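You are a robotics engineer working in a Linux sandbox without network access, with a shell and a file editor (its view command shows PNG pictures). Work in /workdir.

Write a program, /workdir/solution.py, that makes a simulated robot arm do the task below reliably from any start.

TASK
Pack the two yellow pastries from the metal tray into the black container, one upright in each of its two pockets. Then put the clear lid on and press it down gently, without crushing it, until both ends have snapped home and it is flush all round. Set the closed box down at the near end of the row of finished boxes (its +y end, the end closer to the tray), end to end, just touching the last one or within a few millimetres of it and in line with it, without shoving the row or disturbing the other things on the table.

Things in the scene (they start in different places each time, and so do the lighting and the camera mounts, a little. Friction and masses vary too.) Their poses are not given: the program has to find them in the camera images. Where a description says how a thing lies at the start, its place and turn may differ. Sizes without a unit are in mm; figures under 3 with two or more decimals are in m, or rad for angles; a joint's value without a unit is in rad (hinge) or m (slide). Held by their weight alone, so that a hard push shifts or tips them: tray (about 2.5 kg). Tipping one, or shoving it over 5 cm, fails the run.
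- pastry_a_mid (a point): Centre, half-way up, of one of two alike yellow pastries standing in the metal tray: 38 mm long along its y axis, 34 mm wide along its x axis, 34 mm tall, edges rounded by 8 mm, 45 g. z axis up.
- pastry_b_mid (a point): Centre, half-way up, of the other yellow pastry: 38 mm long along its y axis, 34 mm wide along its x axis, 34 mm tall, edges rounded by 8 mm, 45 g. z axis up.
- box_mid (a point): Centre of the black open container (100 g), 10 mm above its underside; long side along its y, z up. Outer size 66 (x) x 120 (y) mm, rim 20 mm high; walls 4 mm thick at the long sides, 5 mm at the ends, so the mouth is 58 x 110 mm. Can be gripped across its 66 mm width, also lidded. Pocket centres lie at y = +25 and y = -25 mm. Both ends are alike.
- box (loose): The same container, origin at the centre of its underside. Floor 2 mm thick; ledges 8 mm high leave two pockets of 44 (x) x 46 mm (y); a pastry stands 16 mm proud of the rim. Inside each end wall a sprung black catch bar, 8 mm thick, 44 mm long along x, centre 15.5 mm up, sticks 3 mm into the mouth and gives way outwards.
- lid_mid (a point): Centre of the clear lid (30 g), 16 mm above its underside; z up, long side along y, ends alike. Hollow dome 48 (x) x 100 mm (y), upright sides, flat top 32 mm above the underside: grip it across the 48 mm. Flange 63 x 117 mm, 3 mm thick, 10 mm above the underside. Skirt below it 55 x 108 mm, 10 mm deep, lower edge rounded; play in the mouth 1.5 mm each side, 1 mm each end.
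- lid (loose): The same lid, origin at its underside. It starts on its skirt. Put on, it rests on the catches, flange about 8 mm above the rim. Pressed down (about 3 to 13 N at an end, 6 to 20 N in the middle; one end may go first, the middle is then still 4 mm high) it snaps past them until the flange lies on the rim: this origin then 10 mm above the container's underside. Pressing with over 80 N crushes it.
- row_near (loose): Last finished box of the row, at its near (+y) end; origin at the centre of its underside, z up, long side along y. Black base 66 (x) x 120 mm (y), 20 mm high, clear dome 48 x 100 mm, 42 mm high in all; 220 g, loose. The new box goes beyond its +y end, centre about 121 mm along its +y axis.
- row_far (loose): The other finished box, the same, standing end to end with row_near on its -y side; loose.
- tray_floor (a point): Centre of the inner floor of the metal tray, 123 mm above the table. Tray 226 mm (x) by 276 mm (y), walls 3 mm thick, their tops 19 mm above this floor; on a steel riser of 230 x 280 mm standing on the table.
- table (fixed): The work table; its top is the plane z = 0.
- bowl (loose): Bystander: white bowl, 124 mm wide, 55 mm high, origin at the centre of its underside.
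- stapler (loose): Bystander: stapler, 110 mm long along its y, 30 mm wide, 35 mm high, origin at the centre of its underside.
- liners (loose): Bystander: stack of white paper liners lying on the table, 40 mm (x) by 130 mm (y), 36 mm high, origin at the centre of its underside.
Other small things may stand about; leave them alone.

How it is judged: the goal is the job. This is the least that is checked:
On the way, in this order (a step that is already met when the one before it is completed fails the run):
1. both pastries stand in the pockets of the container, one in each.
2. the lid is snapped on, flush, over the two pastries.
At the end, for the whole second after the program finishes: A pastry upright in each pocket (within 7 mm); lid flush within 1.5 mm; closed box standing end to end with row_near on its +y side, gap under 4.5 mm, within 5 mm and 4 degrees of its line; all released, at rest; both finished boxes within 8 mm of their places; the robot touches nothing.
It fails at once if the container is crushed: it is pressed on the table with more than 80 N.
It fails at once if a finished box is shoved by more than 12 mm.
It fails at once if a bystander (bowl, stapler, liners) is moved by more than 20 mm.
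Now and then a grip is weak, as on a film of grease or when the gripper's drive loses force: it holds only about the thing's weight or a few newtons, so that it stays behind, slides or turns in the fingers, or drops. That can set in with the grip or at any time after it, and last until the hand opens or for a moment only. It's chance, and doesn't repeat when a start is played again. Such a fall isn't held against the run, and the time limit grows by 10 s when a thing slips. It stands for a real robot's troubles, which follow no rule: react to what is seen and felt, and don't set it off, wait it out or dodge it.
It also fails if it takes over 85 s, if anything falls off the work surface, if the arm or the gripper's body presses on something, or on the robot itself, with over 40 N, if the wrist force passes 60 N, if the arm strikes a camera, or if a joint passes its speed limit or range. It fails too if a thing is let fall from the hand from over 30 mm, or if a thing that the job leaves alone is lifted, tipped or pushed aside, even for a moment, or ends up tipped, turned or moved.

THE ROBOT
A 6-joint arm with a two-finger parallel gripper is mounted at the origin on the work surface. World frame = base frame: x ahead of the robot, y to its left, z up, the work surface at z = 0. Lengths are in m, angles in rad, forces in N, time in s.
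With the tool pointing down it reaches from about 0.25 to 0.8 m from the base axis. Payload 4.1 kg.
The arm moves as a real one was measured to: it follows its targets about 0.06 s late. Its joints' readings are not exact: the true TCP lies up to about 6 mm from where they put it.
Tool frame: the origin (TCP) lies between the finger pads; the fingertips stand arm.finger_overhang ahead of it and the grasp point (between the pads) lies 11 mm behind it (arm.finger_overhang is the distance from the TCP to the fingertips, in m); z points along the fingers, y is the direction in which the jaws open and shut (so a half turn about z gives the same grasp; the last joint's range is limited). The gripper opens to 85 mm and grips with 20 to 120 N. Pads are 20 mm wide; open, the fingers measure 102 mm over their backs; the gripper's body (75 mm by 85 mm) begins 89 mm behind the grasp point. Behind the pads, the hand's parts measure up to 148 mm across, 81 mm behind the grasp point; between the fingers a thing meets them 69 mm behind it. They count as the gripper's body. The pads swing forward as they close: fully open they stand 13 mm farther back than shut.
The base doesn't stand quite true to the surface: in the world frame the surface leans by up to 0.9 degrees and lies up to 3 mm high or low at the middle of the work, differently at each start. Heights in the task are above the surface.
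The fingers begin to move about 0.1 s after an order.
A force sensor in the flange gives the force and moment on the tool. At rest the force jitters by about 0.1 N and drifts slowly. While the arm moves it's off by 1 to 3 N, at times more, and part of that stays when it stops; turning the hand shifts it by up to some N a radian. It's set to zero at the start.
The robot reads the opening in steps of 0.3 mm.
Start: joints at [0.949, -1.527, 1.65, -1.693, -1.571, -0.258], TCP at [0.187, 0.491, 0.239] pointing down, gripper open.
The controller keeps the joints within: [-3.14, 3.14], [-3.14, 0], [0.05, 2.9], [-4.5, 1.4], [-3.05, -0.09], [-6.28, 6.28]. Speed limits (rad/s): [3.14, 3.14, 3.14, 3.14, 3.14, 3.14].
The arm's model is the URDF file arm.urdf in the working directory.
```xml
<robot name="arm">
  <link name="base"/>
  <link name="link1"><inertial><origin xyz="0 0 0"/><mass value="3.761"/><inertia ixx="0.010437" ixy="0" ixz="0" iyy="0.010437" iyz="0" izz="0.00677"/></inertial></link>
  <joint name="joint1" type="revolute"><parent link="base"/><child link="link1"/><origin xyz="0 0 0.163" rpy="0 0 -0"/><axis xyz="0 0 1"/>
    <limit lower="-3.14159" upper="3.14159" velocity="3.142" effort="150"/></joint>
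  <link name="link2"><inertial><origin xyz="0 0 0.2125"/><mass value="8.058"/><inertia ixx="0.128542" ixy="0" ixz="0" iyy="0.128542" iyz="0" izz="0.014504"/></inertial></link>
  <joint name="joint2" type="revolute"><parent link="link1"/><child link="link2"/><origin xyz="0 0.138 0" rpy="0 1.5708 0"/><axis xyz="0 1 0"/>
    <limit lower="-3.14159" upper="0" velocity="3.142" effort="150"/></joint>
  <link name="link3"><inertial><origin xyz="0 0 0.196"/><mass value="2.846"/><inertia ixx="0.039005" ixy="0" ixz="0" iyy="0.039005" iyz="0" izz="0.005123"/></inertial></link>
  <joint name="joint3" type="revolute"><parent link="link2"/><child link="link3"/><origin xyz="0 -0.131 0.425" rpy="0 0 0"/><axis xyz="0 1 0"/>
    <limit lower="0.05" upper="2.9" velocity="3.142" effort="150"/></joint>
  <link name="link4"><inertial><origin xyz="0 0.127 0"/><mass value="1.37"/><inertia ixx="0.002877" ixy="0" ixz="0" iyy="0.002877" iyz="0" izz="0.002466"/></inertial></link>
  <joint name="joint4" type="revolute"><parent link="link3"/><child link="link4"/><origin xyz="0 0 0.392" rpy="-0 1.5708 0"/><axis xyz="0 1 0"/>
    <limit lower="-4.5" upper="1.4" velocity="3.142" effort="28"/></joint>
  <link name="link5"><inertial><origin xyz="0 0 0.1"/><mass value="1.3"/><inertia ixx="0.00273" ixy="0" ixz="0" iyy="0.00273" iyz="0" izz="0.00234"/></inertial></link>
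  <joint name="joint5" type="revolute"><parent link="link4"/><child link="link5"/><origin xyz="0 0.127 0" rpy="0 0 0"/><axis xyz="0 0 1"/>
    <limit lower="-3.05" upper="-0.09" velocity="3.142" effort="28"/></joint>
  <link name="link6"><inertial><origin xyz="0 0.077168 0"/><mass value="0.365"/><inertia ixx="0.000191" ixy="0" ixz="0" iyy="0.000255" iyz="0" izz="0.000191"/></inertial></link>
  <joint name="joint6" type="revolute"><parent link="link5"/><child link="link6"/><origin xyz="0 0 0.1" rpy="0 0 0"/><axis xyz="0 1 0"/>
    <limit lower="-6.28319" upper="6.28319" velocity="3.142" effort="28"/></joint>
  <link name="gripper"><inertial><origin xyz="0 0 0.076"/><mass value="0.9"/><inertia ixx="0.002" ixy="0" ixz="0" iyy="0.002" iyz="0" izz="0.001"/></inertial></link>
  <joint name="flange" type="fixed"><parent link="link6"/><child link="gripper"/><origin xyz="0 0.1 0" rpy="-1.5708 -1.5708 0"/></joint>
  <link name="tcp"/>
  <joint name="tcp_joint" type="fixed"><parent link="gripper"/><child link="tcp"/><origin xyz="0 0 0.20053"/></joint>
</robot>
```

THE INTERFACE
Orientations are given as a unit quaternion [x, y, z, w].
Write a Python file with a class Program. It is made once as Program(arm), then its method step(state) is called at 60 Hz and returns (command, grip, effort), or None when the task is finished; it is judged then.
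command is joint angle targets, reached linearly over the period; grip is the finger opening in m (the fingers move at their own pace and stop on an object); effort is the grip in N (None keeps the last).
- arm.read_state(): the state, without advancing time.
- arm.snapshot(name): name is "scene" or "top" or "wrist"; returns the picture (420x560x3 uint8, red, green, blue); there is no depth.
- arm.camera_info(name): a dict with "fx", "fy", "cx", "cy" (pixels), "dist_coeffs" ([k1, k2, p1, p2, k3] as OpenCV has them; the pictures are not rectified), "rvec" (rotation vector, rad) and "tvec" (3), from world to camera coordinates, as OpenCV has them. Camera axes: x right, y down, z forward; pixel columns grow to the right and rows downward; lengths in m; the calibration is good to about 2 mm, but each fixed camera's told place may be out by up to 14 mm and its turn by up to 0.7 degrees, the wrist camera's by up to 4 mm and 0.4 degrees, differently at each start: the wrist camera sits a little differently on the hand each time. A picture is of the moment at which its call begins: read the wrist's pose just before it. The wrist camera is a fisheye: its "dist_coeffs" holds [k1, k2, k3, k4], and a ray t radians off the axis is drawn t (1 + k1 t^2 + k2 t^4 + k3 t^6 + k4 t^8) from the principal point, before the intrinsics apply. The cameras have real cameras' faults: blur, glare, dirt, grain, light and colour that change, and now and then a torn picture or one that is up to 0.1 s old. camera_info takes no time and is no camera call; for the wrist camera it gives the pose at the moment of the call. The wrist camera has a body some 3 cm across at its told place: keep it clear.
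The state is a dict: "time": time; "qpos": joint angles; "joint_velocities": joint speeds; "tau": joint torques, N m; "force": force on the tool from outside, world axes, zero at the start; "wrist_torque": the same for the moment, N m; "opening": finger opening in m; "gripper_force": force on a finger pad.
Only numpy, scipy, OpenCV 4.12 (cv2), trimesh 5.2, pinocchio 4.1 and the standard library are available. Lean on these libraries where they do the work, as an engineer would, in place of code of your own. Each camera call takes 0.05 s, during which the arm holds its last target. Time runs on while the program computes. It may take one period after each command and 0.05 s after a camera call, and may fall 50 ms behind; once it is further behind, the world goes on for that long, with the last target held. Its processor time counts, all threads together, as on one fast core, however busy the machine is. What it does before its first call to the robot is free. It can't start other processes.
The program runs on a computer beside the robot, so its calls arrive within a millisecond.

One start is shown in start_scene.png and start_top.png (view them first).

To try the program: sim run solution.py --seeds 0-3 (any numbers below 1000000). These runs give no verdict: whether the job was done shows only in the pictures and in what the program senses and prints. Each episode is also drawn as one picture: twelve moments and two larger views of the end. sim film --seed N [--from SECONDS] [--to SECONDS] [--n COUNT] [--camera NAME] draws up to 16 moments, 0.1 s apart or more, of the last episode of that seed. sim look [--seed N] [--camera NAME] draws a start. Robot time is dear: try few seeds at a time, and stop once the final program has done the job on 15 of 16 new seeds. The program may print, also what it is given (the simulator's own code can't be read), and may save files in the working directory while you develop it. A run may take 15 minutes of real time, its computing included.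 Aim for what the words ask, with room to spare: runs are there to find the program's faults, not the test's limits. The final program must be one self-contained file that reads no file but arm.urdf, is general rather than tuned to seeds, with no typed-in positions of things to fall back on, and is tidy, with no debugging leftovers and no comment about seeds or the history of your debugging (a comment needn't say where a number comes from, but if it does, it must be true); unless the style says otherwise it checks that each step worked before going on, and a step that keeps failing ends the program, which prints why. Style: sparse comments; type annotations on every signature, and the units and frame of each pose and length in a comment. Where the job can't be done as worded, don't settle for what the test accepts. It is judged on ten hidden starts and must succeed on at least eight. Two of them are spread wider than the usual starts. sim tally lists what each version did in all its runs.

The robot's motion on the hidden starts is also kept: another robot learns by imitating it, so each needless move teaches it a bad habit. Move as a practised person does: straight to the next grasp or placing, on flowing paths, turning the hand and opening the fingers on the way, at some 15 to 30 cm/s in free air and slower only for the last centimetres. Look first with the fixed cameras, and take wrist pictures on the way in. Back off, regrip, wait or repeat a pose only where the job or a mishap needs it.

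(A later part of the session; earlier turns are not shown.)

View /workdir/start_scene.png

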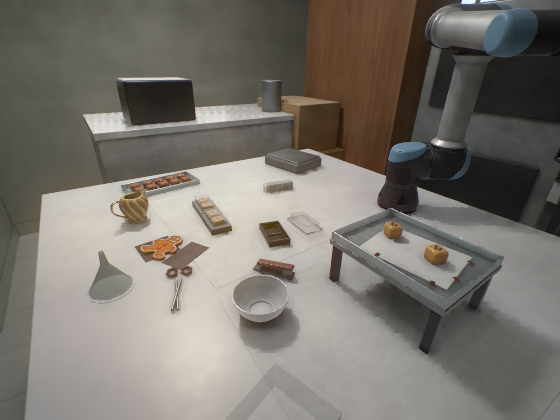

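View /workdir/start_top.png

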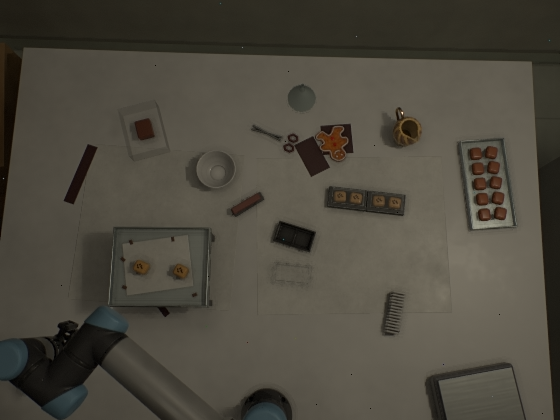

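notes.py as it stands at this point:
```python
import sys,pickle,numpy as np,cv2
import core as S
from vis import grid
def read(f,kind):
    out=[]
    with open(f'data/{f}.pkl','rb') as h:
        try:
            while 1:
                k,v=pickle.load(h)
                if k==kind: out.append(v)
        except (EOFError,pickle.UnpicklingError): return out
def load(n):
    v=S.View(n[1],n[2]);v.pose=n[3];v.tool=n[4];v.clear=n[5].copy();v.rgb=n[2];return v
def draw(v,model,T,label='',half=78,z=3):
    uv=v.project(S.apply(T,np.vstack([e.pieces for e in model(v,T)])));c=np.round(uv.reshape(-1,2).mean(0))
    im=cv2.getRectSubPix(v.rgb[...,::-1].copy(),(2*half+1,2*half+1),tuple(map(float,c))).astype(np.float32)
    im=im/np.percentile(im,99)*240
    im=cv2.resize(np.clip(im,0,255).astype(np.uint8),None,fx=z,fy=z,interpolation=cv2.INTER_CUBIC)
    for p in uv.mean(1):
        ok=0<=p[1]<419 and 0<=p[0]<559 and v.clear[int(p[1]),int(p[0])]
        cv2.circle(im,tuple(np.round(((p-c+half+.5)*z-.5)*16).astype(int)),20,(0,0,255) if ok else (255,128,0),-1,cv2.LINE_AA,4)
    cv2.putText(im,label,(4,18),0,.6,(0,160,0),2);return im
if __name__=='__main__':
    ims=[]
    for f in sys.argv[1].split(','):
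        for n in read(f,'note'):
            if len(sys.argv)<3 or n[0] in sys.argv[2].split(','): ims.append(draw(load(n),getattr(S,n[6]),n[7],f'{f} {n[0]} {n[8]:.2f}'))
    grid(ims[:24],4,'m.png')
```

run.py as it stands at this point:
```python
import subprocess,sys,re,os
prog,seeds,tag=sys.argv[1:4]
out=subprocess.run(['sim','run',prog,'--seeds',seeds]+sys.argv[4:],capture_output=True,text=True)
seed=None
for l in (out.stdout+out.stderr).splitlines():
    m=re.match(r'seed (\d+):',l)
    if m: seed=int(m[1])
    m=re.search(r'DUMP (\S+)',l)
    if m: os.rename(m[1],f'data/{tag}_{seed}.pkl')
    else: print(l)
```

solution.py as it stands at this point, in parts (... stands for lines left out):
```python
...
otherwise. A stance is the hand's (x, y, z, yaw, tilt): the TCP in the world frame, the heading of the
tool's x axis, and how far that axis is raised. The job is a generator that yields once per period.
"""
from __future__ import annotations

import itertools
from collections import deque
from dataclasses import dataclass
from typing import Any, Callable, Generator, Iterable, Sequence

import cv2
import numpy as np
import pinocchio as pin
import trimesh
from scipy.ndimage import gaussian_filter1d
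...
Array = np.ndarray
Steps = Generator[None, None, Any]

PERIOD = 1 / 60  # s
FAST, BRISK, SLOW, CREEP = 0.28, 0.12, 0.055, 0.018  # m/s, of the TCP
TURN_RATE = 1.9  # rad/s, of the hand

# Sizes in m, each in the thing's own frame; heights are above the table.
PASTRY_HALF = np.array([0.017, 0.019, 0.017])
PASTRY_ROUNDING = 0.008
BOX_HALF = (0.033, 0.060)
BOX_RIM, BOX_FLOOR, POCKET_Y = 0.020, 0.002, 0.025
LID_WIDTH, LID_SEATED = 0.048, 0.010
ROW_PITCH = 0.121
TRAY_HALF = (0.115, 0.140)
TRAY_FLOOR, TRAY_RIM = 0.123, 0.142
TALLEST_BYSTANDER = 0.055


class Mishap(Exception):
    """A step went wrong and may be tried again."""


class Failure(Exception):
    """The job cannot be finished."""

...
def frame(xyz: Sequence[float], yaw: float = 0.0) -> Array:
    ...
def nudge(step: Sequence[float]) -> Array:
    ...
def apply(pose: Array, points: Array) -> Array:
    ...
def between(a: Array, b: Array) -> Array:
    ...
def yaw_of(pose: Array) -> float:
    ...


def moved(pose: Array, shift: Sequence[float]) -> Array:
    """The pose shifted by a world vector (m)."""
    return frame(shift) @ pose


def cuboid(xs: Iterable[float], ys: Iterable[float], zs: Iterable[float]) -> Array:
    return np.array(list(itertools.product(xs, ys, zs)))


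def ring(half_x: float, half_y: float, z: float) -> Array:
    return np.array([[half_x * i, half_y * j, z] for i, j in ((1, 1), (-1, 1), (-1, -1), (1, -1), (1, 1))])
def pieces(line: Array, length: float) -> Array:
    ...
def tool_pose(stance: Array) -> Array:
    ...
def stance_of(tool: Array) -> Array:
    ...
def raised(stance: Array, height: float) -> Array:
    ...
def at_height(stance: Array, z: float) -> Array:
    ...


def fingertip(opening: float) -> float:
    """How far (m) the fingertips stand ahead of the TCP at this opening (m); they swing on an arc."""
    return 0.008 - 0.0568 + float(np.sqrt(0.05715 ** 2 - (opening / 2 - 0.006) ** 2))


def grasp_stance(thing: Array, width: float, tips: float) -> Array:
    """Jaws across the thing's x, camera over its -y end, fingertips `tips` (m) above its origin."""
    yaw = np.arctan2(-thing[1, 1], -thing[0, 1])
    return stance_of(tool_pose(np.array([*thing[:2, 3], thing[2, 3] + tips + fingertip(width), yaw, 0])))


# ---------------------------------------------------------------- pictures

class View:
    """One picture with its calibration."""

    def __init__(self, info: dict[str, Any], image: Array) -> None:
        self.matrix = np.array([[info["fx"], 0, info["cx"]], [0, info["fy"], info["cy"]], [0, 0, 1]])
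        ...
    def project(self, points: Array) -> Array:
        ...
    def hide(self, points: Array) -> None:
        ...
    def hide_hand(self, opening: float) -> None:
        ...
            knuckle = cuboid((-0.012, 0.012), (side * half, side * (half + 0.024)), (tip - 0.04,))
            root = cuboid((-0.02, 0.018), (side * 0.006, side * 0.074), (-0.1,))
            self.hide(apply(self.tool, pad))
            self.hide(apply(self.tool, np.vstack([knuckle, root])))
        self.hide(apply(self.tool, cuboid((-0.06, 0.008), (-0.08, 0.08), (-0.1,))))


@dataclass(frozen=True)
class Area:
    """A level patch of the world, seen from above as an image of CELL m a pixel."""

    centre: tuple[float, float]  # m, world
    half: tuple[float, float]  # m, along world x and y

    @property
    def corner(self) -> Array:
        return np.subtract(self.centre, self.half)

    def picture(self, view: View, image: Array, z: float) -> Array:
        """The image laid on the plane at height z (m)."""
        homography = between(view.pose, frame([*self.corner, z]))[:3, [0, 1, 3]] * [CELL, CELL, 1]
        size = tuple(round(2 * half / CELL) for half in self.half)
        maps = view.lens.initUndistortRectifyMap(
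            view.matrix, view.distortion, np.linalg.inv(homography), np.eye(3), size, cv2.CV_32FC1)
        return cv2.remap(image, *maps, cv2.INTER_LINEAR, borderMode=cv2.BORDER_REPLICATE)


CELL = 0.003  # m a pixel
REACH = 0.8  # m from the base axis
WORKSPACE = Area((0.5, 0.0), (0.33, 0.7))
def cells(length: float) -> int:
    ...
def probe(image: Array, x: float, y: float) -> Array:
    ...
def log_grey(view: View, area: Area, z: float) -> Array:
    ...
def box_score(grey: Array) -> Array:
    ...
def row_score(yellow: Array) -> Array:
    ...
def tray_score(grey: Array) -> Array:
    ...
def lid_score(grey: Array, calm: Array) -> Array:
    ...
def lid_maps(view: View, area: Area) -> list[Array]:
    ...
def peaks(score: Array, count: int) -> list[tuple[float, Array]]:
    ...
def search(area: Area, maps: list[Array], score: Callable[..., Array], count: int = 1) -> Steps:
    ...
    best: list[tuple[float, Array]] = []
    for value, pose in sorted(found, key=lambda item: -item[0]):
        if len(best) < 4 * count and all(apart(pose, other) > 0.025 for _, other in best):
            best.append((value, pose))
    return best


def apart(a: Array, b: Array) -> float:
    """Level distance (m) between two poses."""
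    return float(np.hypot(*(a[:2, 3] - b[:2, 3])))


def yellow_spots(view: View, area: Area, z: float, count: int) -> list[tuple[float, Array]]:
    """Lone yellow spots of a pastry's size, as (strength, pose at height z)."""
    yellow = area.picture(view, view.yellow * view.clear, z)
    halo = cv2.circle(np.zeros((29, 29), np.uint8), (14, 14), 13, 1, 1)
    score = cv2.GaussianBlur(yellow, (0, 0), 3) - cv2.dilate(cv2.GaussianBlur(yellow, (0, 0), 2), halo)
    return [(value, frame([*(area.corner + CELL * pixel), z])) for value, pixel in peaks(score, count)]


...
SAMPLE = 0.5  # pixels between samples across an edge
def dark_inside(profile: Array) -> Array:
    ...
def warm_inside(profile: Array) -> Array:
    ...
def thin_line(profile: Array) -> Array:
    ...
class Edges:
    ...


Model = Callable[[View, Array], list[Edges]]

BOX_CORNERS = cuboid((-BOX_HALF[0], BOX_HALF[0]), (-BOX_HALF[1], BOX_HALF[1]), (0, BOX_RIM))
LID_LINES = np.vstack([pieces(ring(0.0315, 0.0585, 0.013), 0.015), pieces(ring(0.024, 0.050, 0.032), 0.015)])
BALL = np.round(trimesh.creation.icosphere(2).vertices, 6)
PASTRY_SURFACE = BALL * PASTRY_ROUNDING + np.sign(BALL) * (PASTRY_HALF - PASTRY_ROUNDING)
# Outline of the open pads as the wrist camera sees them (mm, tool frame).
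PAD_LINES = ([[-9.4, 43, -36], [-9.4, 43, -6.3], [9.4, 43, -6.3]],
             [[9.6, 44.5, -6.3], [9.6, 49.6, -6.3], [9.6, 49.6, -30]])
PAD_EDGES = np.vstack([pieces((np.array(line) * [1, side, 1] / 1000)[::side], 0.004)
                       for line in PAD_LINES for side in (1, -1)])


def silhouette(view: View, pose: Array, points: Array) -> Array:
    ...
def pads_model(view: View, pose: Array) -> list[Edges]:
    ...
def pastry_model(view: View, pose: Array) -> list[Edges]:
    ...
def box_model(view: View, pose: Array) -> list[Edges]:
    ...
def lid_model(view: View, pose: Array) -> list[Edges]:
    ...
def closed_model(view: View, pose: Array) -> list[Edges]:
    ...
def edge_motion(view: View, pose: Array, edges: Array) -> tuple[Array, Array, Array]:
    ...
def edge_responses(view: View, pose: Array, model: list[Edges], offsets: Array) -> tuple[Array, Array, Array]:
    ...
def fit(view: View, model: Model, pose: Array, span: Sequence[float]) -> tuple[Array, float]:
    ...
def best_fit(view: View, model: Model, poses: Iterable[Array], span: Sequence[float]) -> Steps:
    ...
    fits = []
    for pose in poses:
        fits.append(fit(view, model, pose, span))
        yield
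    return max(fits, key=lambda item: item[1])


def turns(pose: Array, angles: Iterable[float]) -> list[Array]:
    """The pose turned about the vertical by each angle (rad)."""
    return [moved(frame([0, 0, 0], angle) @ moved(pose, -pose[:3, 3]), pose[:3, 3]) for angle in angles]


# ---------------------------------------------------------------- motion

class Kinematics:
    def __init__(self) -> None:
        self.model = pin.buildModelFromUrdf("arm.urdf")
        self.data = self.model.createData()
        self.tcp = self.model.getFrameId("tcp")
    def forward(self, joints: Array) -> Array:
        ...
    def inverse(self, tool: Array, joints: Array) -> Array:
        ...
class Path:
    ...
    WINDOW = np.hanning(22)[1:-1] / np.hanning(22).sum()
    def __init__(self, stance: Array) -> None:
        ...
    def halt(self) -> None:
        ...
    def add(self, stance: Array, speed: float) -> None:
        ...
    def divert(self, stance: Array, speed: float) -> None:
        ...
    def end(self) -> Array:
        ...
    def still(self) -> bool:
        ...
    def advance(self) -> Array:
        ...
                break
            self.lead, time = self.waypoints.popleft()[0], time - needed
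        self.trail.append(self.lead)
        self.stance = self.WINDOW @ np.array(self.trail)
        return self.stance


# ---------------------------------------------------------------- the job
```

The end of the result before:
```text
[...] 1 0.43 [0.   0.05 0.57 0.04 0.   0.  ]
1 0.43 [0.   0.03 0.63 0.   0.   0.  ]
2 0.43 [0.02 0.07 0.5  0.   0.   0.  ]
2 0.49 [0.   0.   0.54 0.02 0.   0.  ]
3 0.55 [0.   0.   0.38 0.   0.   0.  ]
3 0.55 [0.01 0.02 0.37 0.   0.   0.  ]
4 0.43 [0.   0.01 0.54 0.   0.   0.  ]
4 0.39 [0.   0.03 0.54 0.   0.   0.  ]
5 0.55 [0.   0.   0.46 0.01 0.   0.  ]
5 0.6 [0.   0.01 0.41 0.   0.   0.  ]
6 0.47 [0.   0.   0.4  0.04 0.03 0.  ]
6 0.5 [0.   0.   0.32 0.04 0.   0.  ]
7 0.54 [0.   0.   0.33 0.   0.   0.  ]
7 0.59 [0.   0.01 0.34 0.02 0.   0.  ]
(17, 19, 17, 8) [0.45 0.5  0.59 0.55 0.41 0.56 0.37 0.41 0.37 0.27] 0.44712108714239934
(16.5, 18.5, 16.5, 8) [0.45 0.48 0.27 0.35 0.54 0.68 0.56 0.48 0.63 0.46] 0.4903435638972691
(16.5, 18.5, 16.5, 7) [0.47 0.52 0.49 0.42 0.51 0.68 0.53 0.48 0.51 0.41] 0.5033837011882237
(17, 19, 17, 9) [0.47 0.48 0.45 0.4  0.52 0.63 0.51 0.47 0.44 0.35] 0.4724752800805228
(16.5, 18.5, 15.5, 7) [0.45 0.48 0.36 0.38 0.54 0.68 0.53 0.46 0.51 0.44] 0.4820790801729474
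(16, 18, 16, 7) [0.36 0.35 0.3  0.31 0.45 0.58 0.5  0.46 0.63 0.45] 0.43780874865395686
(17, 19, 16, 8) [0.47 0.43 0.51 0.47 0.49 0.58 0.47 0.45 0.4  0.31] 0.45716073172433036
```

```bash
cd /workdir; python3 - <<'E'
s=open('core.py').read()
s=s.replace('''PASTRY_SURFACE = BALL * PASTRY_ROUNDING + np.sign(BALL) * (PASTRY_HALF - PASTRY_ROUNDING)
''','''# A pastry's yellow shows about half a millimetre inside its outline.
PASTRY_SURFACE = BALL * 0.007 + np.sign(BALL) * (PASTRY_HALF - 0.0075)
''').replace("PASTRY_ROUNDING = 0.008\n","")
a=s.index('def grasp_stance');b=s.index('# ---------------------------------------------------------------- pictures')
geo=s[s.index('def turns('):s.index('# ---------------------------------------------------------------- motion')]
s=s.replace(geo,'')
ap=s[s.index('def apart('):s.index('def yellow_spots')]
s=s.replace(ap,'')
s=s[:a]+'''def grasp_stance(thing: Array, grasp: Grasp, tilt: float = 0.0) -> Array:
    """Jaws across the thing's x, the camera over its -y end."""
    yaw = np.arctan2(-thing[1, 1], -thing[0, 1])
    tips = tool_pose(np.array([*thing[:2, 3], thing[2, 3] + grasp.tips, yaw, tilt]))
    return stance_of(tips @ frame([0, 0, -fingertip(grasp.width)]))


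'''+s[b:]
s=s.replace('def cuboid(',ap+geo+'def cuboid(')
s=s.replace('''class Mishap(''','''@dataclass(frozen=True)
class Grasp:
    width: float  # m, of the thing between the pads
    tips: float  # m, height of the fingertips above the thing's origin
    opening: float  # m, on the way in
    effort: float  # N
    half: tuple[float, float]  # m, the thing's half sizes along the tool's x and y


PASTRY_GRASP = Grasp(0.034, -0.004, 0.058, 25, (0.019, 0.017))
LID_GRASP = Grasp(0.048, 0.018, 0.066, 40, (0.059, 0.032))
BOX_GRASP = Grasp(0.066, 0.007, 0.076, 50, (0.060, 0.033))


class Mishap(''')
s=s.replace("LID_WIDTH, LID_SEATED = 0.048, 0.010","LID_HEIGHT, LID_SEATED = 0.032, 0.010")
s=s.replace('''# ---------------------------------------------------------------- the job
''','''ROUND = np.linspace(0, 2 * np.pi, 12, endpoint=False)
# The hand's body, knuckles and wrist camera (m, tool frame).
HAND_POINTS = np.vstack([np.c_[0.0375 * np.cos(ROUND), 0.0425 * np.sin(ROUND), np.full(12, -0.1)],
                         cuboid((-0.018, 0.018), (-0.074, 0.074), (-0.092,)),
                         cuboid((-0.011, 0.011), (-0.045, 0.045), (0.008,)),
                         cuboid((0.06, 0.095), (-0.02, 0.02), (-0.16,))])


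# ---------------------------------------------------------------- the job
''')
open('core.py','w').write(s)
E
cat > job.py <<'E'

UP = np.array([0.0, 0, 1])
FRONT = np.array([0.0, -1, 0])  # the side of a thing that faces the wrist camera, in its own frame
TRAY_TOP = 0.16  # m, what the hand must clear over the tray and the pastries in it
ROOM = 0.010  # m, wanted between the hand and the tray
MARKED = 0.17  # least strength of the marks on a pastry's top
ATTEMPTS = 6


class Program:
    def __init__(self, arm: Any) -> None:
        self.arm = arm
        self.kinematics = Kinematics()
        self.state = arm.read_state()
        self.joints = np.array(self.state["qpos"])
        start = self.kinematics.forward(self.joints)
        self.path = Path(np.array([*start[:3, 3], yaw_of(start), 0]))
        self.grip, self.effort = 0.085, 30.0  # m, N
        self.forces: deque[Array] = deque(maxlen=9)  # N, world
        self.chores: deque[Steps] = deque()  # picture searches that run while the hand moves
        self.mount = np.eye(4)  # correction of the wrist camera's told pose, tool frame
        self.drift = np.zeros(3)  # m, world: from where the top camera puts a thing to where it is

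        # World poses. The tray's is on the table; `row` is the nearer finished box as the top camera sees it.
        self.tray = self.box = self.row = np.eye(4)
        self.pastries: list[Array] = []  # still waiting in the tray
        self.box_heights: list[float] = []  # m, world z of the table under the container, as measured
        self.lid_sightings: list[list[tuple[float, Array]]] = []  # per picture: (strength, pose)
        self.empty = [-POCKET_Y, POCKET_Y]  # m, container's y

        # The thing being worked on.
        self.thing = np.eye(4)  # where it was last known to be
        self.astray = False  # it has to be looked for
        self.held: Array | None = None  # its pose in the tool frame, while it is in the hand
        self.grasp = PASTRY_GRASP
        self.width = 0.0  # m, the opening read when it was gripped
        self.source = self.path.stance  # where it was gripped
        self.steps = self.job()

    def step(self, state: dict[str, Any]) -> tuple[Array, float, float] | None:
        self.state = state
        self.forces.append(np.array(state["force"]))
        try:
            next(self.steps)
        except StopIteration:
            return None
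        except Failure as failure:
            print(f"Stopped: {failure}.")
            return None
        self.joints = self.kinematics.inverse(tool_pose(self.path.advance()), self.joints)
        return self.joints, self.grip, self.effort

    def job(self) -> Steps:
        yield from self.persist("finding the things", self.survey)
        while self.empty:
            self.thing, self.astray = self.pastries.pop(0), False
            yield from self.persist("packing a pastry", self.pack)
        yield from self.wait(lambda: not self.chores)
        self.thing, self.astray = self.likeliest_lid(), False
        yield from self.persist("putting the lid on", self.cover)
        self.thing, self.astray = self.box, False
        yield from self.persist("adding the box to the row", self.stow)

    def persist(self, name: str, attempt: Callable[[], Steps]) -> Steps:
        trouble = None
        for _ in range(ATTEMPTS):
            try:
                if trouble:
                    yield from self.back_off()
                return (yield from attempt())
            except Mishap as mishap:
                trouble, self.astray = mishap, True
                print(f"While {name}: {mishap}.")
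        raise Failure(f"{name} keeps failing: {trouble}")

    # ------------------------------------------------------------ sensing

    @property
    def tool(self) -> Array:
        return self.kinematics.forward(self.state["qpos"])

    @property
    def table(self) -> float:
        """World z (m) of the table under the container."""
        return float(np.median(self.box_heights or [0.0]))

    def wait(self, done: Callable[[], bool], touching: bool = False) -> Steps:
        """Let the hand move on until `done`, watching for a slip and, unless `touching`, for a knock."""
        while not done():
            if self.held is not None and self.state["opening"] < self.width - 0.006:
                self.thing, self.held = self.tool @ self.held, None
                self.path.divert(self.path.lead, FAST)
                raise Mishap("it slipped in the fingers")
            jump = self.forces[-1] - self.forces[0]
            if not touching and (jump[2] > 10 or np.hypot(*jump[:2]) > 18):
                self.path.halt(stance_of(self.tool))
                self.forces.extend([self.forces[-1]] * 9)
                raise Mishap("the hand knocked against something")
            if self.chores and next(self.chores[0], True):
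                self.chores.popleft()
            yield

    def pause(self, seconds: float, touching: bool = False) -> Steps:
        until = self.state["time"] + seconds
        yield from self.wait(lambda: self.state["time"] >= until, touching)

    def look(self) -> View:
        state = self.arm.read_state()
        view = View(self.arm.camera_info("wrist"), self.arm.snapshot("wrist"))
        view.tool = self.kinematics.forward(state["qpos"])
        view.pose = view.tool @ self.mount @ between(view.tool, view.pose)
        view.hide_hand(state["opening"])
        return view

    def look_from(self, stance: Array) -> Steps:
        self.travel(stance)
        yield from self.wait(lambda: self.path.still)
        yield from self.pause(0.15)
        return self.look()

    def measure(self, view: View, model: Model, guesses: list[Array], *spans: Sequence[float],
                least: float, name: str) -> Steps:
        pose, quality = yield from best_fit(view, model, guesses, *spans)
        self.note(name, view, model, pose, quality, guesses[0])  #DEV
        if quality < least:
            raise Mishap(f"cannot make out {name}")
        return pose

    # ------------------------------------------------------------ moving

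    def room(self, stance: Array) -> float:
        """Level distance (m) from the tray to those parts of the hand and its load that are below its top."""
        points = HAND_POINTS
        if self.held is not None:
            points = np.vstack([points, ring(*self.grasp.half, 0.022)])
        points = apply(tool_pose(stance), points)
        return float(outside(self.tray, TRAY_HALF, points[points[:, 2] < TRAY_TOP]).min(initial=1.0))

    def roomy_tilt(self, grasp: Grasp, *places: Array) -> float:
        """The least tilt (rad) that keeps the hand off the tray with the thing at each of these poses."""
        return max((0.0, -0.1, 0.1, -0.2, 0.2), key=lambda tilt: min(
            ROOM, *(self.room(grasp_stance(place, grasp, tilt)) for place in places)) - 0.015 * abs(tilt))

    def travel(self, goal: Array, height: float = 0.0) -> None:
        """Head for a stance, first rising to `height` (m, world z), and over the tray if it is in the way."""
        start = at_height(self.path.end, max(self.path.end[2], height))
        self.path.add(start, FAST)
        line = np.linspace(start, goal, 2 + int(np.linalg.norm((goal - start)[:3]) / 0.012))
        rooms = np.array([self.room(stance) for stance in line])
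        blocked = np.flatnonzero(rooms <= max(min(0.02, rooms[0] / 2, rooms[-1] / 2), 0))
        if len(blocked):
            for k in (max(blocked[0] - 2, 0), min(blocked[-1] + 2, len(line) - 1)):
                self.path.add(at_height(line[k], max(line[k][2], TRAY_TOP + 0.032)), FAST)
        self.path.add(goal, FAST)

    def come_in(self, goal: Array, stop: float, height: float = 0.0) -> Steps:
        """Come down towards a point `stop` (m) above a stance, and take a wrist picture on the way."""
        self.travel(raised(goal, stop + 0.032), height)
        self.path.add(raised(goal, stop), SLOW)
        yield from self.wait(lambda: len(self.path.waypoints) <= 1)
        yield from self.pause(0.42)
        return self.look()

    def lower(self, goal: Array, force: float) -> Steps:
        """Finish the path, creeping on to a stance until the hand is pushed up by `force` (N)."""
        zero = np.median(self.forces, axis=0)[2]
        self.path.add(goal, CREEP)
        yield from self.wait(lambda: self.path.still or self.state["force"][2] - zero > force, touching=True)
        touched = not self.path.still
        self.say("lower", touched, f"{(self.tool[2, 3] - goal[2]) * 1e3:.1f}")  #DEV
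        self.path.halt(self.path.stance)
        return touched

    def take(self, thing: Array, grasp: Grasp, tilt: float, above: float) -> Steps:
        """Line up `above` (m) over a thing, sink and grip it; off its middle if the tray is in the way."""
        self.thing, self.grasp = thing, grasp
        aside = max((0.0, 0.005, -0.005, 0.01, -0.01), key=lambda x: min(
            ROOM, self.room(grasp_stance(thing @ frame([x, 0, 0]), grasp, tilt))) - 0.3 * abs(x))
        aside = float(np.clip(aside, (grasp.width - 0.078) / 2, (0.078 - grasp.width) / 2))
        self.grip = min(grasp.opening + 2 * abs(aside), 0.085)
        centred = level(thing, thing[2, 3]) if lean(thing) > 0.5 else thing
        centred = centred @ frame([aside, 0, 0])
        self.source = grasp_stance(centred, grasp, tilt)
        self.say("take", f"tilt={tilt} aside={aside} room={self.room(self.source):.3f}")  #DEV
        if self.path.lead[2] > self.source[2] + above:
            self.path.divert(raised(self.source, above), BRISK)
        else:
            self.path.divert(at_height(self.source, self.path.lead[2]), SLOW)
        self.path.add(self.source, 1.5 * SLOW)
        yield from self.wait(lambda: not self.path.waypoints)
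        yield from self.pause(0.13)
        self.grip, self.effort = 0.0, grasp.effort
        until = self.state["time"] + 0.9
        yield from self.wait(
            lambda: self.state["gripper_force"] > 0.7 * grasp.effort or self.state["time"] > until, touching=True)
        yield from self.pause(0.03, touching=True)
        self.width = self.state["opening"]
        self.say("grip", f"{self.width * 1e3:.1f} {self.state['gripper_force']:.1f}")  #DEV
        if not -0.007 < self.width - grasp.width < 0.008:
            raise Mishap(f"the fingers closed to {self.width * 1000:.0f} mm")
        if self.state["gripper_force"] < 0.5 * grasp.effort:
            raise Mishap("the grip is weak")
        self.held, self.astray = between(tool_pose(self.source), centred), False

    def carrying_to(self, place: Array) -> Array:
        """The stance that puts the held thing at a pose."""
        return stance_of(place @ np.linalg.inv(self.held))

    def release(self, opening: float) -> Steps:
        if self.held is not None:
            self.thing, self.held = self.tool @ self.held, None
        free = min(self.state["opening"] + 0.002, opening - 0.001)
        self.grip = opening
        until = self.state["time"] + 0.6
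        yield from self.wait(lambda: self.state["opening"] > free or self.state["time"] > until, touching=True)
        self.forces.extend([self.forces[-1]] * 9)

    def back_off(self) -> Steps:
        """After a mishap: put down anything half held, open the fingers if so, and get clear."""
        if self.held is None and self.grip == 0:
            yield from self.pause(0.25, touching=True)
            caught = self.state["opening"] > 0.02 and self.state["gripper_force"] > 1
            if caught and np.linalg.norm((self.path.end - self.source)[:3]) > 0.003:
                self.travel(raised(self.source, 0.035))
                yield from self.wait(lambda: self.path.still)
                yield from self.lower(raised(self.source, -0.005), 4)
                self.thing = moved(self.thing, [*(self.source[:2] - self.thing[:2, 3]), 0])
            yield from self.release(max(self.state["opening"] + 0.006, self.grasp.width + 0.006))
        self.path.add(raised(self.path.end, 0.03), BRISK)
        yield from self.wait(lambda: not self.path.waypoints, touching=True)

    # ------------------------------------------------------------ first look

    def survey(self) -> Steps:
        top = View(self.arm.camera_info("top"), np.mean([self.arm.snapshot("top") for _ in range(2)], axis=0))
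        scene = View(self.arm.camera_info("scene"), self.arm.snapshot("scene"))
        self.mount = np.eye(4)
        wrist = self.look()
        sight, wrist.clear = wrist.clear, np.ones_like(wrist.clear)
        pads, quality = fit(wrist, pads_model, wrist.tool, [0.007, 0.007, 0.007, 0, 0, 0.008])
        self.note("pads", wrist, pads_model, pads, quality, wrist.tool)  #DEV
        self.put("top", (top.info, top.rgb, scene.info, scene.rgb))  #DEV
        if quality < 0.3:
            raise Mishap("cannot make out the finger pads")
        self.mount = between(pads, wrist.tool)
        wrist.pose, wrist.clear = wrist.tool @ np.linalg.solve(pads, wrist.pose), sight

        # Only spots at the tray's height are put in the same place by two cameras.
        z = TRAY_FLOOR + PASTRY_HALF[2]
        others = [spot for view in (wrist, scene) for spot in yellow_spots(view, WORKSPACE, z, 5)]
        spots = sorted(((value + sum(v for v, other in others if apart(pose, other) < 0.05), pose)
                        for value, pose in yellow_spots(top, WORKSPACE, z + 0.01, 4)
                        if np.hypot(*pose[:2, 3]) < REACH), key=lambda spot: -spot[0])[:2]
        self.say("spots", [(round(v, 2), p[:2, 3] * 1e3) for v, p in spots])  #DEV
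        if len(spots) < 2 or spots[1][0] < 0.15:
            raise Mishap("cannot see two pastries in the tray")
        rough = sorted((level(pose, z) for _, pose in spots), key=lambda pose: apart(pose, wrist.tool))
        shifts = [other[:3, 3] - pose[:3, 3] for pose in rough for value, other in others[:5]
                  if value > 0.05 and apart(pose, other) < 0.045]
        self.drift = np.mean(shifts, axis=0) if shifts else np.zeros(3)
        self.pastries = [moved(pose, self.drift) for pose in rough]
        self.grip = PASTRY_GRASP.opening
        self.path.add(raised(grasp_stance(self.pastries[0], PASTRY_GRASP), 0.065), FAST)

        area = Area(tuple(np.mean([pose[:2, 3] for pose in rough], axis=0)), (0.22, 0.24))
        trays = yield from search(area, [log_grey(top, area, TRAY_RIM)], tray_score, 2)
        middle = frame([*area.centre, 0])
        self.tray = moved(next((pose for _, pose in trays if apart(pose, middle) < 0.07), middle), self.drift)
        self.chores.append(self.find_the_rest(top, scene))

    def find_the_rest(self, top: View, scene: View) -> Steps:
        rows = yield from search(WORKSPACE, [WORKSPACE.picture(top, top.yellow, 0.035)], row_score)
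        self.say("rows", [round(v, 3) for v, _ in rows])  #DEV
        if rows[0][0] < 0.02:
            raise Failure("cannot see the row of finished boxes")
        ends = [pose @ frame([0, ROW_PITCH / 2, 0]) for pose in turns(rows[0][1], (0, 180))]
        self.row = min(ends, key=lambda pose: apart(pose, self.tray))
        boxes = yield from search(WORKSPACE, [log_grey(top, WORKSPACE, 0.015)], box_score, 2)
        boxes = [(value * np.clip((REACH - np.hypot(*pose[:2, 3])) / 0.1, 0.1, 1), pose) for value, pose in boxes
                 if outside(rows[0][1], (BOX_HALF[0], ROW_PITCH), pose[:3, 3]) > 0.02]
        self.say("boxes", [round(v, 3) for v, _ in boxes])  #DEV
        value, box = max(boxes, key=lambda item: item[0], default=(0.0, None))
        if value < 0.1:
            raise Failure("cannot see the container")
        self.box = moved(box, self.drift)
        self.chores.extend([self.spot_lid(top, self.drift.copy(), 1.0), self.spot_lid(scene, np.zeros(3), 0.7)])

    def spot_lid(self, view: View, shift: Array, trust: float) -> Steps:
        """Note where a picture may show the lid; `shift` (m, world) corrects the camera's told place."""
        wrist = view.lens is cv2.fisheye
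        if wrist:
            view.hide(apply(self.tray, pieces(ring(*TRAY_HALF, TRAY_RIM), 0.04)[:, 0]))
        area = Area((WORKSPACE.centre[0], self.box[1, 3]), (0.28, 0.42))
        sightings = []
        for value, pose in (yield from search(area, lid_maps(view, area), lid_score, 2)):
            pose = moved(pose, shift)
            taken = ((self.tray, TRAY_HALF), (self.box, BOX_HALF),
                     (moved(self.row, self.drift) @ frame([0, -ROW_PITCH / 2, 0]), (BOX_HALF[0], ROW_PITCH)))
            if (value < 0.005 or np.hypot(*pose[:2, 3]) > REACH - 0.05
                    or any(outside(*place, pose[:3, 3]) < 0.025 for place in taken)):
                continue
            if wrist:
                pose, quality = fit(view, lid_model, level(pose, self.table), [0.008, 0.008, 0, 0, 0, 0.1])
                value *= np.interp(quality, (0.25, 0.4), (0.5, 1.5))
                yield
            sightings.append((trust * max(value - 0.005, 0), pose))
        self.say("lid?", wrist, [(round(v * 1e3), (p[:2, 3] * 1e3).astype(int).tolist()) for v, p in sightings[:4]])  #DEV
        self.lid_sightings.append(sightings)

    def likeliest_lid(self) -> Array:
        def support(sighting: tuple[float, Array]) -> float:
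            return 0.1 * sighting[0] + sum(
                max((value for value, pose in picture if apart(pose, sighting[1]) < 0.04), default=0.0)
                for picture in self.lid_sightings)

        sightings = [sighting for picture in self.lid_sightings for sighting in picture]
        if not sightings:
            raise Failure("cannot see the lid")
        return level(max(sightings, key=support)[1], self.table)

    # ------------------------------------------------------------ pastries

    def pocket(self, y: float) -> Array:
        """Pose of a pastry standing in the pocket at the container's y (m)."""
        return self.box @ frame([0, y, BOX_FLOOR + PASTRY_HALF[2]])

    def pack(self) -> Steps:
        if self.held is None and self.astray:
            if (yield from self.rescue_pastry()):
                return
        elif self.held is None:
            yield from self.fetch_pastry()
        yield from self.place_pastry()

    def measure_pastry(self, view: View, guess: Array, name: str = "the pastry") -> Steps:
        spans = [0.014, 0.014, 0, 0, 0, 0.3], [0.003, 0.003, 0, 0, 0, 0.1]
        pose = yield from self.measure(
            view, pastry_model, turns(guess, (15, -15, 45, -45, 75, -75)), *spans, least=0.15, name=name)
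        return level(pose, pose[2, 3])

    def fetch_pastry(self) -> Steps:
        guess = self.thing
        view = yield from self.come_in(grasp_stance(guess, PASTRY_GRASP), 0.033)
        pastry = yield from self.measure_pastry(view, guess)
        if self.pastries:
            shift = pastry[:3, 3] - guess[:3, 3]
            self.drift = self.drift + shift
            self.tray, self.box, self.pastries[0] = (moved(p, shift) for p in (self.tray, self.box, self.pastries[0]))
            self.chores.append(self.preview_pastry(view))
        else:
            self.chores.append(self.spot_lid(view, np.zeros(3), 1.0))
        yield from self.take(pastry, PASTRY_GRASP, self.roomy_tilt(PASTRY_GRASP, self.pocket(self.empty[0])), 0.024)

    def preview_pastry(self, view: View) -> Steps:
        """Measure the waiting pastry, so that the hand can turn to it on the way."""
        guesses = turns(self.pastries[0], (15, -15, 45, -45, 75, -75))
        pose, quality = yield from best_fit(view, pastry_model, guesses, [0.008, 0.008, 0, 0, 0, 0.3])
        self.note("other", view, pastry_model, pose, quality, self.pastries[0])  #DEV
        if quality > 0.3 and abs(yaw_of(pose)) < 0.9:
            self.pastries[0] = pose

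    def measure_box(self, view: View, reach: float) -> Steps:
        """Update the container's pose, believed right within `reach` (m)."""
        box = yield from self.measure(
            view, box_model, [self.box], [reach, reach, 0, 0, 0, 8 * reach], [0.004, 0.004, 0.012, 0, 0, 0.03],
            least=0.28, name="the container")
        self.box_heights.append(box[2, 3])
        self.box = level(box, self.table)

    def place_pastry(self) -> Steps:
        y = self.empty[0]
        view = yield from self.come_in(self.carrying_to(self.pocket(y)), 0.045, self.source[2] + 0.05)
        seen, quality = fit(view, pastry_model, view.tool @ self.held, [0, 0.002, 0.014, 0, 0, 0])
        self.note("held", view, pastry_model, seen, quality, view.tool @ self.held)  #DEV
        if quality > 0.25:
            self.held = between(view.tool, seen)
        view.hide(apply(seen, 1.1 * PASTRY_SURFACE))
        guess, first = self.box, not self.box_heights
        yield from self.measure_box(view, 0.022)
        if first:
            self.drift = self.drift + (self.box[:3, 3] - guess[:3, 3]) * [1, 1, 0]
            self.chores.append(self.spot_lid(view, np.zeros(3), 1.0))
        goal = self.carrying_to(self.pocket(y))
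        self.path.divert(raised(goal, 0.024), BRISK)
        self.path.add(raised(goal, 0.006), SLOW)
        yield from self.lower(raised(goal, -0.008), 4)
        if self.tool[2, 3] > goal[2] + 0.011:
            raise Mishap("the pastry did not go into its pocket")
        yield from self.release(self.state["opening"] + 0.008)

        self.path.add(raised(goal, 0.075), BRISK)
        yield from self.wait(lambda: self.path.stance[2] > goal[2] + 0.016)
        self.grip = PASTRY_GRASP.opening if self.pastries else LID_GRASP.opening
        yield from self.wait(lambda: self.path.stance[2] > goal[2] + 0.042)
        view = self.look()
        yield from self.measure_box(view, 0.007)
        if not self.is_packed(view, y):
            raise Mishap("the pastry does not stand in its pocket")
        self.empty.remove(y)

    def is_packed(self, view: View, y: float) -> bool:
        pocket = moved(self.pocket(y), [0, 0, self.box_heights[-1] - self.table])
        pastry, quality = fit(view, pastry_model, pocket, [0.008, 0.008, 0, 0, 0, 0.3])
        self.note(f"packed {marks(view, pastry, UP):.2f}", view, pastry_model, pastry, quality, pocket)  #DEV
        centred = np.abs(between(pocket, pastry)[:2, 3]).max() < 0.0062
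        return bool(quality > 0.2 and centred and marks(view, pastry, UP) > MARKED)

    def other_pastries(self) -> list[Array]:
        return self.pastries + [self.pocket(y) for y in (-POCKET_Y, POCKET_Y) if y not in self.empty]

    def find_pastry(self) -> Steps:
        """Look for a pastry that has fallen; returns its rough pose."""
        near = self.thing
        self.grip = 0.07
        for x, y in ((0, 0), (0, 0.12), (0, -0.14), (0.1, 0), (-0.1, 0)):
            place = moved(near, [x, y, 0])[:3, 3]
            z = 0.22 if outside(self.tray, TRAY_HALF, place) < 0.12 else 0.14
            view = yield from self.look_from(np.array([*place[:2], z, self.path.end[3], 0]))
            for other in self.other_pastries():
                view.hide(apply(other, 1.1 * PASTRY_SURFACE))
            area = Area(tuple(place[:2]), (0.24, 0.24))
            spots = [spot for spot in yellow_spots(view, area, TRAY_FLOOR + PASTRY_HALF[2], 3)
                     if outside(self.tray, TRAY_HALF, spot[1][:3, 3]) == 0]
            row = moved(self.row, self.drift)
            view.hide(apply(self.tray, pieces(ring(*TRAY_HALF, TRAY_RIM), 0.04)[:, 0]))
            view.hide(apply(row, cuboid((-0.03, 0.03), (-0.18, -0.06, 0.06), (0.02, 0.04))))
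            spots += [spot for spot in yellow_spots(view, area, self.table + 0.02, 3)
                      if np.hypot(*spot[1][:2, 3]) < REACH - 0.03]
            self.say("fallen?", [(round(v, 2), p[:3, 3] * 1e3) for v, p in spots])  #DEV
            value, spot = max(spots, key=lambda item: item[0], default=(0.0, near))
            if value > 0.07:
                return spot
        raise Mishap("cannot find the fallen pastry")

    def finger_room(self, pastry: Array) -> float:
        """Least distance (m) from the hand, about to grip a pastry, to the things known to stand about."""
        stance = grasp_stance(pastry, PASTRY_GRASP)
        fingers = apply(tool_pose(stance), cuboid((-0.01, 0.01), (-0.037, 0.037), (0.0,)))
        things = [(other, PASTRY_HALF[:2]) for other in self.other_pastries()]
        if pastry[2, 3] > TRAY_FLOOR:
            walls = (np.subtract(TRAY_HALF, 0.005) - np.abs(apply(np.linalg.inv(self.tray), fingers)[:, :2])).min()
            return min([walls, *(outside(*thing, fingers).min() for thing in things)])
        things.append((moved(self.row, self.drift) @ frame([0, -ROW_PITCH / 2, 0]), (BOX_HALF[0], ROW_PITCH)))
        if outside(self.box, BOX_HALF, pastry[:3, 3]) > 0.005:
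            things.append((self.box, BOX_HALF))
        return min(self.room(stance), *(outside(*thing, fingers).min() for thing in things))

    def rescue_pastry(self) -> Steps:
        """Get a fallen pastry upright into the hand; returns True if it turns out to be in a pocket."""
        self.thing = yield from self.find_pastry()
        while True:
            in_tray = self.thing[2, 3] > TRAY_FLOOR
            in_box = not in_tray and outside(self.box, BOX_HALF, self.thing[:3, 3]) < 0.005
            guess = self.thing if in_tray else level(self.thing, self.table + (0.026 if in_box else PASTRY_HALF[2]))
            hover = raised(grasp_stance(guess, PASTRY_GRASP), 0.065)
            view = yield from self.look_from(hover)
            if apart(guess, self.box) < 0.1 and not in_tray:
                yield from self.measure_box(view, 0.015)
                for y in self.empty:
                    if self.is_packed(view, y):
                        self.empty.remove(y)
                        return True
            pastry = self.thing = yield from self.measure_pastry(view, guess)
            sides = sorted(turns(pastry, (0, 90, -90, 180)), key=lambda side: abs(yaw_of(side)))
            handiest = max(sides[:3], key=lambda side: min(self.finger_room(side), 0.012) - 0.002 * abs(yaw_of(side)))
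            grasp = replace(PASTRY_GRASP, opening=0.06, tips=-0.001 if in_box else PASTRY_GRASP.tips)
            if marks(view, pastry, UP) > MARKED:
                yield from self.take(handiest, grasp, self.roomy_tilt(grasp, handiest) * (not in_tray), 0.03)
                return False

            # It has tumbled. Find the side that is its top, and roll that side up in the tray.
            open_ground = in_tray or (not in_box and outside(self.tray, TRAY_HALF, pastry[:3, 3]) > 0.13)
            top = next((side for side in sides if marks(view, side, FRONT) > MARKED), None)
            for side in turns(sides[0], (90, 0, -90, 180)) if open_ground else []:
                if top is None:
                    view = yield from self.look_from(raised(grasp_stance(side @ frame([0, -0.04, 0]), grasp), 0.055))
                    side = fit(view, pastry_model, side, [0.004, 0.004, 0, 0, 0, 0.1])[0]
                    self.note(f"side {marks(view, side, FRONT):.2f}", view, pastry_model, side, 0)  #DEV
                    top = side if marks(view, side, FRONT) > MARKED else None
            roll = top is not None and self.finger_room(top) > 0.003
            side = top if roll else handiest
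            self.say("tumbled", top is not None, roll)  #DEV
            self.travel(raised(grasp_stance(side, grasp), 0.05))
            yield from self.wait(lambda: not self.path.waypoints)
            yield from self.take(side, grasp, self.roomy_tilt(grasp, side) * (not in_tray), 0.03)
            yield from self.set_in_tray(roll or (top is None and open_ground))

    def set_in_tray(self, roll: bool) -> Steps:
        """Put the held pastry on a free part of the tray; to roll it, tip it past its balance first."""
        def crowding(spot: Array) -> float:
            behind = np.linspace(spot[:2, 3], 0.7 * spot[:2, 3], 8)  # where the tilted hand lies
            return max((-np.linalg.norm(behind - other[:2, 3], axis=1).min() for other in self.pastries), default=0)

        z = TRAY_FLOOR + PASTRY_HALF[2]
        spot = min((self.tray @ frame([0, y, z]) for y in (0, -0.06, 0.06)), key=crowding)
        yaw = np.arctan2(spot[1, 3], spot[0, 3]) if roll else self.path.end[3]
        goal = np.array([*spot[:2, 3], z + 0.003, yaw, np.radians(60) if roll else self.source[4]])
        self.travel(raised(goal, 0.05) * [1, 1, 1, 1, 0], self.source[2] + 0.05)
        self.path.add(raised(goal, 0.035), BRISK)
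        self.path.add(raised(goal, 0.014), SLOW)
        yield from self.wait(lambda: not self.path.waypoints)
        yield from self.pause(0.2)
        yield from self.lower(raised(goal, -0.012), 4)
        yield from self.release(0.06)
        self.thing = level(moved(frame([0, 0, 0], yaw + np.pi / 2), spot[:3, 3]), z)
        self.path.add(raised(goal, 0.05), BRISK)

    # ------------------------------------------------------------ lid

    def relocate(self, model: Model, heights: list[float], name: str) -> Steps:
        """Find the lid or the closed box near where it was lost, lying at one of these heights (m, world z)."""
        near = level(self.thing, self.table)
        self.grip = 0.085
        stance = at_height(grasp_stance(near, LID_GRASP), self.table + 0.11)
        view = yield from self.look_from(stance)
        guesses = [level(pose, z) @ frame([x, y, 0]) for z in heights for pose in turns(near, (0, -18, 18))
                   for x in (0, -0.03, 0.03) for y in (0, -0.03, 0.03)]
        if model is lid_model:
            area = Area(tuple(near[:2, 3]), (0.2, 0.2))
            guesses += [level(pose, self.table) for _, pose in (yield from search(area, lid_maps(view, area), lid_score))]
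        fits = []
        for guess in guesses:
            fits.append(fit(view, model, guess, [0.016, 0.016, 0, 0, 0, 0.17]))
            yield
        likely = [pose for pose, _ in sorted(fits, key=lambda item: -item[1])[:4]]
        flat, quality = yield from best_fit(view, model, likely, [0.004, 0.004, 0.01, 0, 0, 0.05])
        self.note("flat", view, model, flat, quality)  #DEV
        if quality > 0.42:
            return view, flat
        tilted = [pose @ nudge([0, 0, 0, a, b, 0]) for pose in likely
                  for a, b in ((0, 0), (0.17, 0), (-0.17, 0), (0, 0.25), (0, -0.25))]
        spans = [0.006, 0.006, 0.012, 0, 0, 0.08], [0.003, 0.003, 0.006, 0.1, 0.14, 0.03]
        return view, (yield from self.measure(view, model, tilted, *spans, least=0.28, name=name))

    def check_hold(self, view: View, model: Model, name: str) -> Steps:
        """Measure how the lid or the box sits in the fingers; it may have slid or swung."""
        expected = view.tool @ self.held
        pose, quality = fit(view, model, expected, [0.003, 0.004, 0.005, 0, 0, 0.03])
        self.note("hold", view, model, pose, quality, expected)  #DEV
        yield
        if quality < 0.4:
            swung = [expected @ nudge([0, 0, 0, angle, 0, 0]) for angle in np.linspace(-0.36, 0.36, 7)]
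            spans = [0.002, 0.01, 0.014, 0.07, 0, 0.02], [0.002, 0.002, 0.003, 0.04, 0, 0.02]
            other, better = yield from best_fit(view, model, swung, *spans)
            self.note("swung", view, model, other, better, expected)  #DEV
            if better > quality + 0.08:
                pose, quality = other, better
        if quality < 0.22:
            raise Mishap(f"cannot make out {name} in the hand")
        self.held = between(view.tool, pose)

    def cover(self) -> Steps:
        if self.held is None and self.astray:
            heights = [self.table] + [self.table + BOX_RIM] * (apart(self.thing, self.box) < 0.12)
            try:
                view, lid = yield from self.relocate(lid_model, heights, "the lid")
            except Mishap:
                self.rule_out_lid()
                raise
            off = between(self.box, lid)
            yield from self.take(lid, replace(LID_GRASP, opening=0.072), self.roomy_tilt(LID_GRASP, lid, self.box), 0.03)
            if np.abs(off[:2, 3]).max() < 0.002 and abs(yaw_of(off)) < 0.03 and off[2, 3] < 0.0215:
                return (yield from self.press(self.carrying_to(self.box @ frame([0, 0, LID_SEATED]))))
        elif self.held is None:
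            tilt = self.roomy_tilt(LID_GRASP, self.thing, self.box)
            view = yield from self.come_in(grasp_stance(self.thing, LID_GRASP, tilt), 0.038, self.table + 0.085)
            spans = [0.014, 0.014, 0, 0, 0, 0.1], [0.003, 0.003, 0.007, 0, 0, 0.03]
            lid = yield from self.measure(view, lid_model, [self.thing], *spans, least=0.33, name="the lid")
            yield from self.take(lid, LID_GRASP, self.roomy_tilt(LID_GRASP, lid, self.box), 0.022)

        seat = self.carrying_to(self.box @ frame([0, 0, LID_SEATED]))
        view = yield from self.come_in(seat, 0.02, seat[2] + TALLEST_BYSTANDER - 0.003)
        yield from self.check_hold(view, lid_model, "the lid")
        yield from self.confirm_box(view)
        seat = self.carrying_to(self.box @ frame([0, 0, LID_SEATED]))
        self.path.divert(raised(seat, 0.019), SLOW)
        self.path.add(raised(seat, 0.014), SLOW)
        yield from self.press(seat)

    def rule_out_lid(self) -> None:
        """If the lid is not where it was first believed to be, turn to the next best sighting."""
        if self.grasp is PASTRY_GRASP or self.grasp.width == PASTRY_GRASP.width:
            self.lid_sightings = [[sighting for sighting in picture if apart(sighting[1], self.thing) > 0.05]
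                                  for picture in self.lid_sightings]
            self.thing = self.likeliest_lid()

    def confirm_box(self, view: View) -> Steps:
        """The container is hard to see through the lid: believe a new pose only if two pictures agree on it."""
        known = [self.box]
        for _ in range(4):
            spans = [0.008, 0.008, 0, 0, 0, 0.08], [0.003, 0.003, 0.006, 0, 0, 0.02]
            box, quality = yield from best_fit(view, box_model, [self.box], *spans)
            self.note("box lid", view, box_model, box, quality, self.box)  #DEV
            if quality < 0.22 and len(known) == 1:
                return
            for other in known:
                if apart(box, other) < 0.0015 and abs(yaw_of(between(other, box))) < 0.02:
                    self.box = level(other @ nudge(0.5 * pin.log6(between(other, box)).vector), self.table)
                    return
            known.append(box)
            yield from self.wait(lambda: self.path.still)
            view = self.look()

    def press(self, seat: Array) -> Steps:
        """Push the held lid down until it stops hard, let go, and check that it lies flush."""
        firm = yield from self.lower(raised(seat, -0.013), 28)
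        self.path.add(raised(self.path.end, 0.002), CREEP)
        yield from self.release(BOX_GRASP.opening)
        yield from self.pause(0.12, touching=True)
        spans = [0.003, 0.003, 0.008, 0, 0, 0.03], [0.002, 0.002, 0.003, 0.06, 0, 0.01]
        guess = self.box @ frame([0, 0, 0.004])
        closed = yield from self.measure(self.look(), closed_model, [guess], *spans, least=0.25, name="the lid")
        self.thing = closed @ frame([0, 0, LID_SEATED])
        if not firm or closed[2, 3] > self.table + 0.0045 or lean(closed) > 0.045:
            raise Mishap("the lid is not flush")
        self.box = level(closed, (self.table + closed[2, 3]) / 2)

    # ------------------------------------------------------------ closed box

    def stow(self) -> Steps:
        if self.held is None:
            box = self.thing
            if self.astray:
                _, box = yield from self.relocate(closed_model, [self.table], "the closed box")
            yield from self.take(box, BOX_GRASP, self.roomy_tilt(BOX_GRASP, box), 0.03)
        row = level(moved(self.row, self.drift), self.table)

        def slot(gap: float) -> Array:
            return self.carrying_to(row @ frame([0, 2 * BOX_HALF[1] + gap, 0]))

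        view = yield from self.come_in(slot(0.016), 0.026, self.source[2] + TALLEST_BYSTANDER + 0.005)
        yield from self.check_hold(view, closed_model, "the box")
        view.hide(apply(view.tool @ self.held, BOX_CORNERS))
        spans = [0.018, 0.018, 0, 0, 0, 0.1], [0.004, 0.004, 0.012, 0, 0, 0.03]
        row = yield from self.measure(view, finished_model, [row], *spans, least=0.3, name="the row")
        self.row = moved(row, -self.drift)
        goal = slot(0.0012)
        self.path.divert(raised(slot(0.006), 0.022), SLOW)
        self.path.add(raised(slot(0.002), 0.006), SLOW)
        self.path.add(raised(goal, 0.004), CREEP)
        yield from self.lower(raised(goal, -0.009), 4)
        if self.tool[2, 3] > goal[2] + 0.012:
            raise Mishap("the box came down on something")
        yield from self.release(0.075)

        self.path.add(raised(goal, 0.065), BRISK)
        yield from self.wait(lambda: self.path.still)
        yield from self.pause(0.05)
        view = self.look()
        span = [0.005, 0.005, 0.006, 0, 0, 0.05]
        row = yield from self.measure(view, finished_model, [row], span, least=0.3, name="the row")
        wanted = row @ frame([0, 2 * BOX_HALF[1], 0])
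        box = self.thing = yield from self.measure(view, closed_model, [wanted], span, least=0.3, name="the box")
        off = between(wanted, box)
        if abs(off[0, 3]) > 0.0035 or off[1, 3] > 0.0035 or abs(yaw_of(off)) > np.radians(3):
            raise Mishap("the box is not in line with the row")
E
python3 - <<'E'
s=open('/workdir/core.py').read()
s=s.replace('from dataclasses import dataclass','from dataclasses import dataclass, replace')
s=s.replace('def marks(','''def finished_model(view: View, pose: Array) -> list[Edges]:
    return [Edges(FINISHED_LINES, view.grey, bright_line)]


def marks(''')
s=s.replace('BALL = ','FINISHED_LINES = np.vstack([pieces(ring(0.0315, 0.0585, 0.023), 0.015), pieces(ring(0.024, 0.050, 0.042), 0.015)])\nBALL = ',1)
open('/workdir/core.py','w').write(s)
E
cat > t8.py <<'E'
from core import *
import core as S
from notes import read,load
from scipy.optimize import minimize
np.set_printoptions(precision=2,suppress=True,linewidth=200)
V=[(load(n),level(n[7],z)) for f,z in (('d_1',-.003),('d_2',-.0072)) for n in read(f,'note') if n[0] in('row','row end')]
V=[(v,fit(v,closed_model,T,[.005,.005,0,0,0,.03])[0]) for v,T in V]
offs=np.arange(-6,6.1,.5)
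for v,T in V:
    T2=fit(v,closed_model,T,[.003,.003,.008,0,0,.02])[0]
    for name,hx,hy,z in (('flange',.0315,.0585,.023),('dome',.024,.05,.042)):
        R=ring(hx,hy,z);o=[]
        for k in range(4):
            r,_,_=edge_responses(v,T,[Edges(pieces(R[k:k+2],.015),v.grey,bright_line)],offs);r=r.mean(0)[6:-6];w=r**4;o.append((offs[6:-6]*w).sum()/w.sum())
        print(name,np.array(o),end=' ')
    print((T2[:3,3]-T[:3,3])*1e3)
E
python3 t8.py
cat > mk.sh <<'E'
cat core.py job.py devtail.py > dev.py; cat core.py job.py | grep -v '#DEV' > solution.py; python3 -c "import dev, solution"
E
sh mk.sh; python3 run.py dev.py 0-3 d
```

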